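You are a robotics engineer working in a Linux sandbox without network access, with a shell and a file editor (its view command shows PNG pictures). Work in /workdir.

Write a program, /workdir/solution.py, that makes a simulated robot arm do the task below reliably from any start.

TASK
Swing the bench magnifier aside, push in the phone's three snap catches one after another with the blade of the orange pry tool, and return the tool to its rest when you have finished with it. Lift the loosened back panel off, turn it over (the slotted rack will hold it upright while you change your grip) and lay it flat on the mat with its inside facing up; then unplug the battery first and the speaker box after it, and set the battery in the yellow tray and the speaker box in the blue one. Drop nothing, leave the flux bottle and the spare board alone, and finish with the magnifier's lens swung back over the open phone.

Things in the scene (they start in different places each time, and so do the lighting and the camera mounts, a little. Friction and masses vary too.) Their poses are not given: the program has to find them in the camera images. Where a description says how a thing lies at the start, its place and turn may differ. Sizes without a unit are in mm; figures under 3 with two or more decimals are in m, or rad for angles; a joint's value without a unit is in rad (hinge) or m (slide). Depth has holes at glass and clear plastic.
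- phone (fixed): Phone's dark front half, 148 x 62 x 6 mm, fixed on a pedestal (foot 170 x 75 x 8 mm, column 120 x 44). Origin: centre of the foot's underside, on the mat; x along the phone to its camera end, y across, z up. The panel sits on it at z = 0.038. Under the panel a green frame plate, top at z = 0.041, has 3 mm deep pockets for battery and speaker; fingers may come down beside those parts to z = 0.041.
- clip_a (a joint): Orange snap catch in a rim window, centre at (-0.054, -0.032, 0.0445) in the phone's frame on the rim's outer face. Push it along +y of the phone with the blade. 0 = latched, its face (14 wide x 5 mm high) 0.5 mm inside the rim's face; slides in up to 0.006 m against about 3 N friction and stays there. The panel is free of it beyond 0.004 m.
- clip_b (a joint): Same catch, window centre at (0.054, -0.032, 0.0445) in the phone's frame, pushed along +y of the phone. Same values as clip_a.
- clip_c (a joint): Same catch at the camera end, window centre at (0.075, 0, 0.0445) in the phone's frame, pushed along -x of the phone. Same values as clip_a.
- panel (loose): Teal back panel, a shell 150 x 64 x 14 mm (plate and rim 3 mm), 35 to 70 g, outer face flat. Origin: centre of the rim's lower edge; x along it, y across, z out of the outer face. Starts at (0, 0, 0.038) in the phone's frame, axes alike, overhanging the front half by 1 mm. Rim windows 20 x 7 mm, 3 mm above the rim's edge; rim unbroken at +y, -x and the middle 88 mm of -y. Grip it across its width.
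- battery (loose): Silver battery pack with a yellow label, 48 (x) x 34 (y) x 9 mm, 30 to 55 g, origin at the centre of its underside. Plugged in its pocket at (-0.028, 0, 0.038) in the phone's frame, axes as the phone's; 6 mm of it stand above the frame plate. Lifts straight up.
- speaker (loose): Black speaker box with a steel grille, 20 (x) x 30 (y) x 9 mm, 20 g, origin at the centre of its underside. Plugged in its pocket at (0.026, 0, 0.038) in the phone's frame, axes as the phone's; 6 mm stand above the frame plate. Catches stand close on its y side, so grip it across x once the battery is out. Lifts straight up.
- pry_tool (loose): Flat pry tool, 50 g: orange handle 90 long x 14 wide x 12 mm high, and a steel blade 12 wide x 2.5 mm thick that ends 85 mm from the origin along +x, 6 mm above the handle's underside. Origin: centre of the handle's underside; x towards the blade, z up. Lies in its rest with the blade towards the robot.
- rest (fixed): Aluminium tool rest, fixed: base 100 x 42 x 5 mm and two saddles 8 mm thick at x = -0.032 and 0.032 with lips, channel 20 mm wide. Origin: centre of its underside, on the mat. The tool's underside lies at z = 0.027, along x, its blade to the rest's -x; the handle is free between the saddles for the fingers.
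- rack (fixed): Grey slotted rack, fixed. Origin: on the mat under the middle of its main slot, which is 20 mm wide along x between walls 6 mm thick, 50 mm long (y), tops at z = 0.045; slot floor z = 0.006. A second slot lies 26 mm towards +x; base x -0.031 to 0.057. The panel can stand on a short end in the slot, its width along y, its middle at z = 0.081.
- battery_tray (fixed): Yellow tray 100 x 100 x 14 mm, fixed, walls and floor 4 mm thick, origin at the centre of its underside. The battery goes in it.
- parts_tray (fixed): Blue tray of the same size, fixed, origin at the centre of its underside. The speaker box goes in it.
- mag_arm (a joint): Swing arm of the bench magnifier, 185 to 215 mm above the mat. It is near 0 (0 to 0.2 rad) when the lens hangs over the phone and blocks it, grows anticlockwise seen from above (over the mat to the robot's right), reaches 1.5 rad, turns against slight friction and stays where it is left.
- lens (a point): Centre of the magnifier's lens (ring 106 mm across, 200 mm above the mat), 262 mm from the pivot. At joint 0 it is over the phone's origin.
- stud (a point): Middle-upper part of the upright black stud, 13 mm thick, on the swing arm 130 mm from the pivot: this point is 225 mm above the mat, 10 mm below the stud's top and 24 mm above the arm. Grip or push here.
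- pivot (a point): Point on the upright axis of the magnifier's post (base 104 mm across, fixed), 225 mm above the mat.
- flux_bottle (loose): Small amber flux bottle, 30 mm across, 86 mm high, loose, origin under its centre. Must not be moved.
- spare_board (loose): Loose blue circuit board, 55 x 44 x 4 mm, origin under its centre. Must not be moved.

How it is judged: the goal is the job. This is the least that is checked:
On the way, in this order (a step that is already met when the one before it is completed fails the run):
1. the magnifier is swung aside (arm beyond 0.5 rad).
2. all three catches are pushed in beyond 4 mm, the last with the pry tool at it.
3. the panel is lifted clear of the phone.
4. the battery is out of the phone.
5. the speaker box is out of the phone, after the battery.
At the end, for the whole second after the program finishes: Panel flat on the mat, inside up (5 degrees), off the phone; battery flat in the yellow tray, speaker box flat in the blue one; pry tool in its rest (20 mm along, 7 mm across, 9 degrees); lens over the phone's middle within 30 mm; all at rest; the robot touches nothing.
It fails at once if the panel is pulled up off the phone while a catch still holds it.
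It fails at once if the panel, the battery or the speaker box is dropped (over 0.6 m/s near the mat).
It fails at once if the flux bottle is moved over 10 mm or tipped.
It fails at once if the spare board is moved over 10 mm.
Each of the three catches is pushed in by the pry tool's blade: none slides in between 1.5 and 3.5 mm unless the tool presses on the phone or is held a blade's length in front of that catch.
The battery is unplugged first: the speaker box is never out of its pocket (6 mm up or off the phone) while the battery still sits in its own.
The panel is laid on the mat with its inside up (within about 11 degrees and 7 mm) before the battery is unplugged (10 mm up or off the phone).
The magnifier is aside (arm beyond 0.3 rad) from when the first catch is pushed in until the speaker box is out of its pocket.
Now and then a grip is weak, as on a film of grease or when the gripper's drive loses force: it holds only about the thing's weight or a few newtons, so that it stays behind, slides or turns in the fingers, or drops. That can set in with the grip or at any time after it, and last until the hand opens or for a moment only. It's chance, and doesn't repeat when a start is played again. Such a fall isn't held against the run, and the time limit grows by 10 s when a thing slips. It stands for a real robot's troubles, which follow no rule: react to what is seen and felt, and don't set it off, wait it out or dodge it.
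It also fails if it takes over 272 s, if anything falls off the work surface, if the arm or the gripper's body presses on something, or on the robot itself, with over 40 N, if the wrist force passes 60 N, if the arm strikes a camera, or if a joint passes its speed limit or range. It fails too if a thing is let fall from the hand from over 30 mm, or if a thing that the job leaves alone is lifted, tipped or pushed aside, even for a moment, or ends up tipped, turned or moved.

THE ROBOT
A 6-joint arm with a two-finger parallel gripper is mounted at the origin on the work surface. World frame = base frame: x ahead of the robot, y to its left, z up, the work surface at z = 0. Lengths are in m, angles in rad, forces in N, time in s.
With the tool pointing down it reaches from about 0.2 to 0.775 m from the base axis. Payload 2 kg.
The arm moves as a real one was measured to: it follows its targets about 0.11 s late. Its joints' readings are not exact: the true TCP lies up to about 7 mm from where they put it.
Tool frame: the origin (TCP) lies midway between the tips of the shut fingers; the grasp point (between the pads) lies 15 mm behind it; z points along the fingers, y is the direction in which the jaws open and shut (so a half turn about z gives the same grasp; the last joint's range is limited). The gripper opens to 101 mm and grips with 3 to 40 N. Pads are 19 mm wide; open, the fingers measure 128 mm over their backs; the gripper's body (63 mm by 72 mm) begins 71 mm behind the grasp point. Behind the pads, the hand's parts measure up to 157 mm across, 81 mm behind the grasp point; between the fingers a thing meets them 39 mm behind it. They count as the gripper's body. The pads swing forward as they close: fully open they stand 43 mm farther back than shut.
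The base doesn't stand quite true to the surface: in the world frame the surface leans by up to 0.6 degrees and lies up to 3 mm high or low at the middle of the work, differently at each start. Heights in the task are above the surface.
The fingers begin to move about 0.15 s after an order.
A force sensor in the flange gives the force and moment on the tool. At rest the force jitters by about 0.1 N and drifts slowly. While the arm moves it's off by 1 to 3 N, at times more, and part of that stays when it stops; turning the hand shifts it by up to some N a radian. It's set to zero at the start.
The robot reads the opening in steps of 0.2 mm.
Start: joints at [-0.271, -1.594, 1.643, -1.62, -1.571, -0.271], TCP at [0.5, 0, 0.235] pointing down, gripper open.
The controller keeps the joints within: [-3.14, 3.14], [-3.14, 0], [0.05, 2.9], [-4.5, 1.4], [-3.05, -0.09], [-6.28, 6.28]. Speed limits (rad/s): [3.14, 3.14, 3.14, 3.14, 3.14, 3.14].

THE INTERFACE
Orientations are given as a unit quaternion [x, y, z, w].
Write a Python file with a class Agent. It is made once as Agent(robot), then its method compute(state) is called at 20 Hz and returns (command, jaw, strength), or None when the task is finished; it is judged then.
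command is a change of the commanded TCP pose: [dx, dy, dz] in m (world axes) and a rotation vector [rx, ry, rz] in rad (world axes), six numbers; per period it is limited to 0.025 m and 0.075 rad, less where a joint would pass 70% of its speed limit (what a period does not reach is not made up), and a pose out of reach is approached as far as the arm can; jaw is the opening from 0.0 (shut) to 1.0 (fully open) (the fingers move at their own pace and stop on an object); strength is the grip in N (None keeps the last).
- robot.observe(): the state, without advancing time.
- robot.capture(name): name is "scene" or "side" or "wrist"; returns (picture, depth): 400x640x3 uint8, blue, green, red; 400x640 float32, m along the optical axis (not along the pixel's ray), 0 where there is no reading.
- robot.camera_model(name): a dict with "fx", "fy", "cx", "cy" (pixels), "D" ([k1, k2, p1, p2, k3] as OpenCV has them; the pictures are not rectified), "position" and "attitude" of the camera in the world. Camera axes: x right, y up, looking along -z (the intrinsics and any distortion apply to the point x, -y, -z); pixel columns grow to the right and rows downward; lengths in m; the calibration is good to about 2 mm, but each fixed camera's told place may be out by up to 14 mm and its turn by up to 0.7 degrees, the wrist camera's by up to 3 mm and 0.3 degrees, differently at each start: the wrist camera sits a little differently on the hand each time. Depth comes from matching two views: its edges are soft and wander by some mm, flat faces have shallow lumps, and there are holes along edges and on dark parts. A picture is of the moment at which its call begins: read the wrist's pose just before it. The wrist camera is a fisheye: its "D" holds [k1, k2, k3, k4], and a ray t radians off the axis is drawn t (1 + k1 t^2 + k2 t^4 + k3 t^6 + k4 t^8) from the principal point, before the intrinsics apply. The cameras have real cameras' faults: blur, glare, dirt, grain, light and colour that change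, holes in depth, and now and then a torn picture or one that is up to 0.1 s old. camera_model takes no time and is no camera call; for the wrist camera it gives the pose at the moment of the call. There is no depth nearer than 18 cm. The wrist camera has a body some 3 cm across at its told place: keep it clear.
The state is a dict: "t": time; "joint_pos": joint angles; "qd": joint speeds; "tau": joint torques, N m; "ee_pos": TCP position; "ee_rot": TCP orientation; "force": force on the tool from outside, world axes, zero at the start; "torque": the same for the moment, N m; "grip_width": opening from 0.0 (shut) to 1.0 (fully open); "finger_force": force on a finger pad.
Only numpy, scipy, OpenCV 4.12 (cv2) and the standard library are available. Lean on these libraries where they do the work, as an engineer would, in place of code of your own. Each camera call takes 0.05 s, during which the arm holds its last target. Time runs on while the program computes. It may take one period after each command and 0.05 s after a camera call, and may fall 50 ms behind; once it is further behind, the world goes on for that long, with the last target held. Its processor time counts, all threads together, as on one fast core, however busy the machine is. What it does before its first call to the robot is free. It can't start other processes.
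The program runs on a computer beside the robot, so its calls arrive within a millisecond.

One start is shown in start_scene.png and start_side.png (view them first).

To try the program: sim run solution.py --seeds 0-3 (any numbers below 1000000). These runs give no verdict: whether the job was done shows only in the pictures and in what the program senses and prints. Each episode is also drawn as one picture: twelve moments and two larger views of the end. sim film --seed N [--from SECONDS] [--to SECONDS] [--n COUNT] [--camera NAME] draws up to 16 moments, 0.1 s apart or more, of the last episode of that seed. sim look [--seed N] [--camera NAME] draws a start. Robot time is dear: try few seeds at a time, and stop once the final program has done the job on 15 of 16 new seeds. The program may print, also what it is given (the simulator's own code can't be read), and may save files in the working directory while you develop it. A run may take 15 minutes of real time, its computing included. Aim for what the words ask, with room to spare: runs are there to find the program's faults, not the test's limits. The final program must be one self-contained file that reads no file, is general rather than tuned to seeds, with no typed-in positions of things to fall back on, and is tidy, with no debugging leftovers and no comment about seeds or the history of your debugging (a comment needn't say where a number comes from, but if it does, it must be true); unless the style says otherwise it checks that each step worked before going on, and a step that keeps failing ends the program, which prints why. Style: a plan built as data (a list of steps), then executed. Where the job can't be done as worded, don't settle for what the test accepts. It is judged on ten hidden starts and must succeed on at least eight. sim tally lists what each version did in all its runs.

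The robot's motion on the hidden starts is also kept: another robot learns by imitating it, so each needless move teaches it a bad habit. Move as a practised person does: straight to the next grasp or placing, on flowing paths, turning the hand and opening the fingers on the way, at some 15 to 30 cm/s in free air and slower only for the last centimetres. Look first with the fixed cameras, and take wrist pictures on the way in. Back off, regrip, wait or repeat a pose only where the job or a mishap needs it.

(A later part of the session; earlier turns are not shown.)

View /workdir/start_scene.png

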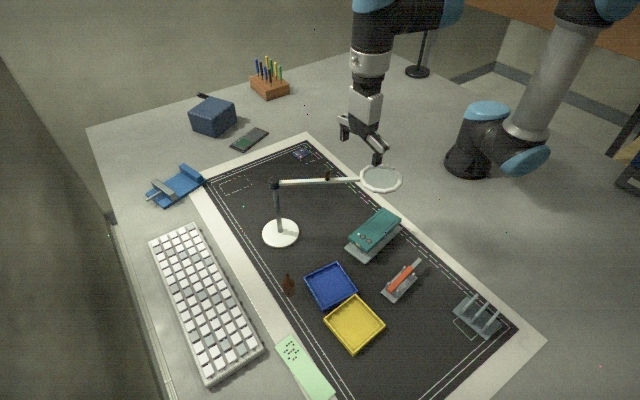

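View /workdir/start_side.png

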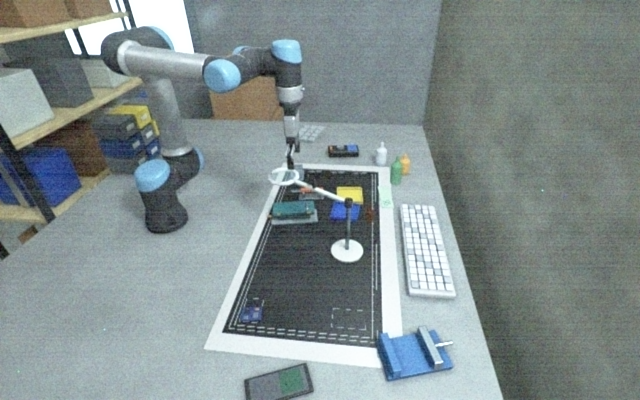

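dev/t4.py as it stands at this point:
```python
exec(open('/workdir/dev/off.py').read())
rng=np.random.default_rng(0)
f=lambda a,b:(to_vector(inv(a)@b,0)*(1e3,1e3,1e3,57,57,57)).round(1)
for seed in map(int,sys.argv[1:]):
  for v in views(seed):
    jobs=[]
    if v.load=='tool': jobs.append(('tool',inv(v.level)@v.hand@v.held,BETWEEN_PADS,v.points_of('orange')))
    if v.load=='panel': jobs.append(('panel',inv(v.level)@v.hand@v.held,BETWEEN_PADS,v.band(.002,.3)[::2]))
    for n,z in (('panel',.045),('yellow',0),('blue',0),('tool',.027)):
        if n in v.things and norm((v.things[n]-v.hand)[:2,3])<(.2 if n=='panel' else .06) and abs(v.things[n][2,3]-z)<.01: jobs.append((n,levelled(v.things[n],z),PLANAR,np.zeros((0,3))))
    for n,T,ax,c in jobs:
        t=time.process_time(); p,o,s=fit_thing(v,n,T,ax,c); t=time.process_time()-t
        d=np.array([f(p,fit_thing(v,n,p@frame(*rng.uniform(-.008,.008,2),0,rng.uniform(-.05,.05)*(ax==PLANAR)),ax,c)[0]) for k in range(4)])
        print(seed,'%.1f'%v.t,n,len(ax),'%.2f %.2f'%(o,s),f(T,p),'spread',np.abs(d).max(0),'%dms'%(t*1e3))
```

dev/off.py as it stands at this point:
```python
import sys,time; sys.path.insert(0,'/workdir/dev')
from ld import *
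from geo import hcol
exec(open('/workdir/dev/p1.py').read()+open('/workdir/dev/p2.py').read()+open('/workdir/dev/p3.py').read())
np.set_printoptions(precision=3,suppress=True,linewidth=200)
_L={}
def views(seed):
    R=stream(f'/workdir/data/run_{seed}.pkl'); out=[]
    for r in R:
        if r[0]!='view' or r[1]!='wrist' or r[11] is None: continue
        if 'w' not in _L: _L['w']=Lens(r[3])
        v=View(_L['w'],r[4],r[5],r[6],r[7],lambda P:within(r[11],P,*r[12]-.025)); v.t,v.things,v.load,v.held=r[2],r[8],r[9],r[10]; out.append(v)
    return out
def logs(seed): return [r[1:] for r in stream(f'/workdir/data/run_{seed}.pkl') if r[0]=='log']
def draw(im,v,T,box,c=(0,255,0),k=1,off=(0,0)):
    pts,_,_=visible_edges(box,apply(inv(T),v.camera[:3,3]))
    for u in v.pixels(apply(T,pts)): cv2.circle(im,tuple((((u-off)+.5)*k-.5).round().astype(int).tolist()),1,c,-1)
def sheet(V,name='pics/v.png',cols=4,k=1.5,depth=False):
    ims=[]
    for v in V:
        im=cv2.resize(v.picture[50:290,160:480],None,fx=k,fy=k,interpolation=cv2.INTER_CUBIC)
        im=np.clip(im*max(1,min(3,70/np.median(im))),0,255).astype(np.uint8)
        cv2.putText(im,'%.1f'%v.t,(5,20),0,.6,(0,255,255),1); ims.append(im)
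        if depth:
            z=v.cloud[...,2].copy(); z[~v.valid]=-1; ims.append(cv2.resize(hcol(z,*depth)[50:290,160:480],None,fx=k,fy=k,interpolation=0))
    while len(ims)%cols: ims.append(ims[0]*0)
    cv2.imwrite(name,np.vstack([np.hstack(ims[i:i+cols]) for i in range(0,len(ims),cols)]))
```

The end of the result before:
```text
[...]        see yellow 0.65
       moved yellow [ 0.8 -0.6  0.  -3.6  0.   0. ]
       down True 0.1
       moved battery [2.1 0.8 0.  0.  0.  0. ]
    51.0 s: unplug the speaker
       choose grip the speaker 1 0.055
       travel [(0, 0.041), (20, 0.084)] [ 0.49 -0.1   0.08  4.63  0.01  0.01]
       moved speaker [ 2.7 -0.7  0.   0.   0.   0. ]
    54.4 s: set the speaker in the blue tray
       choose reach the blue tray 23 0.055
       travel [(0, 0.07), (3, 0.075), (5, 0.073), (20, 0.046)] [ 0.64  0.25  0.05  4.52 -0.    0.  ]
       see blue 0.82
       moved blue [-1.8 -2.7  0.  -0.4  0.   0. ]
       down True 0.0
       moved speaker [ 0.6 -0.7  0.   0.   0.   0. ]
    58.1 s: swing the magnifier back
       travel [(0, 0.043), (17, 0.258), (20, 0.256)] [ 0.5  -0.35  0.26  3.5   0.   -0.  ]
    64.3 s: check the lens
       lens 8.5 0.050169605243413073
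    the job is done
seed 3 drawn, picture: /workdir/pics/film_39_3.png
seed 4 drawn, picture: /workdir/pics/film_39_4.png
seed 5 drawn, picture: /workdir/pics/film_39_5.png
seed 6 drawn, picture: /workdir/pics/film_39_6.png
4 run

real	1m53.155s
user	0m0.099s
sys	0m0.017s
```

```bash
cd /workdir; export OMP_NUM_THREADS=1 OPENBLAS_NUM_THREADS=1; python3 - <<'E'
exec(open('dev/off.py').read())
ims=[]
for seed,t0,t1 in ((3,39,41.2),(5,37,39.4),(6,16,16.9),(6,40,42.6)):
  for v in views(seed):
    if t0<v.t<t1 and (v.load or seed!=6):
        T=inv(v.level)@(v.things['panel'] if 'panel' in v.things else v.hand@v.held)
        if v.load=='tool': T,o,s=fit_thing(v,'panel',levelled(T,.045))
        else: T,o,s=fit_thing(v,'panel',T,BETWEEN_PADS if v.load else FREE,v.band(.002,.3)[::2])
        print(seed,v.t,o,s,to_vector(T,0),to_vector(inv(v.hand)@v.level@T,0), to_vector(v.level,0))
        k=2.5; off=(190,40); im=cv2.resize(v.picture[40:300,190:446],None,fx=k,fy=k,interpolation=cv2.INTER_CUBIC)
        draw(im,v,T,BULK['panel'][0],k=k,off=off); ims.append(im)
while len(ims)%3: ims.append(ims[0]*0)
cv2.imwrite('pics/v.png',np.vstack([np.hstack(ims[i:i+3]) for i in range(0,len(ims),3)]))
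for seed,t0,t1 in ((3,40.3,40.9),(5,38.6,39.2)):
  for st,sent,op,b,load in logs(seed):
    if t0<st['t']<t1: print('%.2f'%st['t'],st['ee_pos']*1e3,st['force'],st['torque'],'%.1f %.1f'%(st['grip_width']*101,st['finger_force']))
E
```

View /workdir/pics/v.png

```text
3 39.5167 0.4888888888888889 0.9931972789115646 [ 0.466  0.109  0.044  1.571 -0.061 -3.128] [-0.005 -0.     0.016  3.142 -0.831 -3.142] [ 0.    -0.    -0.005  0.    -0.012 -0.007]
3 40.9667 0.6 0.9862068965517241 [ 0.466  0.113  0.01   1.558  0.001 -3.139] [-0.017  0.     0.01   3.122 -0.832 -3.124] [ 0.    -0.    -0.004  0.    -0.01  -0.005]
5 37.9167 0.5222222222222223 0.9865771812080537 [ 0.498 -0.154  0.038 -2.882  0.019  3.132] [-0.004 -0.001  0.013  0.     0.803 -3.142] [ 0.    -0.     0.001  0.    -0.002 -0.009]
5 39.2667 0.6111111111111112 0.965034965034965 [ 0.502 -0.155  0.01  -2.906  0.003  3.138] [-0.014  0.     0.005 -0.037  0.805  3.112] [ 0.    -0.     0.001  0.    -0.001 -0.01 ]
6 16.1667 0.5306122448979592 0.0 [ 0.469 -0.094  0.045 -0.085  0.     0.   ] [ 0.131  0.053  0.011 -1.574 -0.    -0.001] [ 0.    -0.    -0.     0.    -0.002 -0.001]
6 40.7167 0.4777777777777778 0.986013986013986 [ 0.489  0.182  0.042 -1.832 -0.006  3.126] [-0.007 -0.001  0.015 -0.     0.771  3.142] [ 0.    -0.    -0.005  0.    -0.012 -0.009]
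40.32 [465.776  94.351   2.061] [-0.376 -2.002  1.21 ] [ 1.181  0.004 -0.003] 62.4 38.4
40.37 [465.816  94.349   1.35 ] [-0.732 -2.71   1.595] [ 1.114  0.008 -0.006] 62.4 38.5
40.42 [465.911  94.312   0.923] [-1.894 -2.498  7.885] [-0.19   0.131 -0.33 ] 62.4 39.0
40.47 [466.171  94.256   0.881] [-2.019 -2.026 11.523] [-0.992  0.398 -0.515] 62.4 39.3
40.52 [466.165  94.229   0.972] [-0.158 -3.416  4.678] [ 0.306 -0.094  0.045] 62.4 38.7
40.57 [466.104  94.274   1.011] [-0.244 -3.04   2.782] [ 0.879 -0.104  0.057] 62.4 38.6
40.62 [465.966  94.308   0.936] [-0.672 -2.582  1.12 ] [1.272 0.046 0.007] 67.6 0.0
40.67 [465.928  94.311   0.92 ] [ 0.015 -2.442  1.035] [1.249 0.032 0.001] 73.8 0.0
40.72 [465.898  94.298   0.965] [-0.07  -2.264  0.918] [1.273 0.026 0.002] 80.2 0.0
40.77 [465.831  94.279   1.452] [-0.3   -1.864  0.548] [1.302 0.019 0.014] 83.9 0.0
40.82 [465.801  94.249   2.851] [ 0.035 -2.321  0.571] [1.321 0.017 0.013] 83.9 0.0
40.87 [465.763  94.196   5.392] [-0.158 -1.794  0.581] [1.33  0.027 0.015] 83.9 0.0
38.62 [ 490.035 -158.283    3.61 ] [ 7.996 -5.915 -3.371] [ 0.11  -1.839  0.392] 62.4 38.3
38.67 [ 490.063 -158.267    2.58 ] [ 7.232 -5.521 -3.157] [ 0.12  -1.824  0.386] 62.4 38.3
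38.72 [ 490.018 -158.317    1.927] [ 8.169 -4.126  5.769] [-0.27  -0.089  0.096] 62.4 38.9
38.77 [ 490.033 -158.367    1.85 ] [ 8.211 -3.651  7.874] [-0.317  0.532 -0.031] 62.4 39.1
38.82 [ 489.993 -158.366    1.985] [ 7.185 -5.111  1.844] [-0.172 -0.623  0.212] 62.4 38.6
38.87 [ 490.023 -158.365    2.026] [ 7.577 -5.271 -0.385] [-0.083 -1.18   0.334] 62.4 38.4
38.92 [ 490.03  -158.321    1.942] [ 7.737 -5.428 -2.518] [ 0.11  -1.747  0.406] 67.4 0.0
38.97 [ 490.025 -158.325    1.916] [ 8.02  -5.164 -2.47 ] [ 0.11  -1.738  0.392] 73.8 0.0
39.02 [ 490.008 -158.317    1.972] [ 8.347 -5.478 -2.841] [ 0.111 -1.759  0.392] 80.2 0.0
39.07 [ 489.955 -158.308    2.436] [ 8.446 -5.451 -3.25 ] [ 0.111 -1.801  0.418] 83.9 0.0
39.12 [ 489.911 -158.311    3.846] [ 7.869 -6.101 -2.197] [ 0.089 -1.809  0.407] 83.9 0.0
39.17 [ 489.896 -158.335    6.385] [ 7.421 -5.805 -3.418] [ 0.155 -1.828  0.401] 83.9 0.0
```

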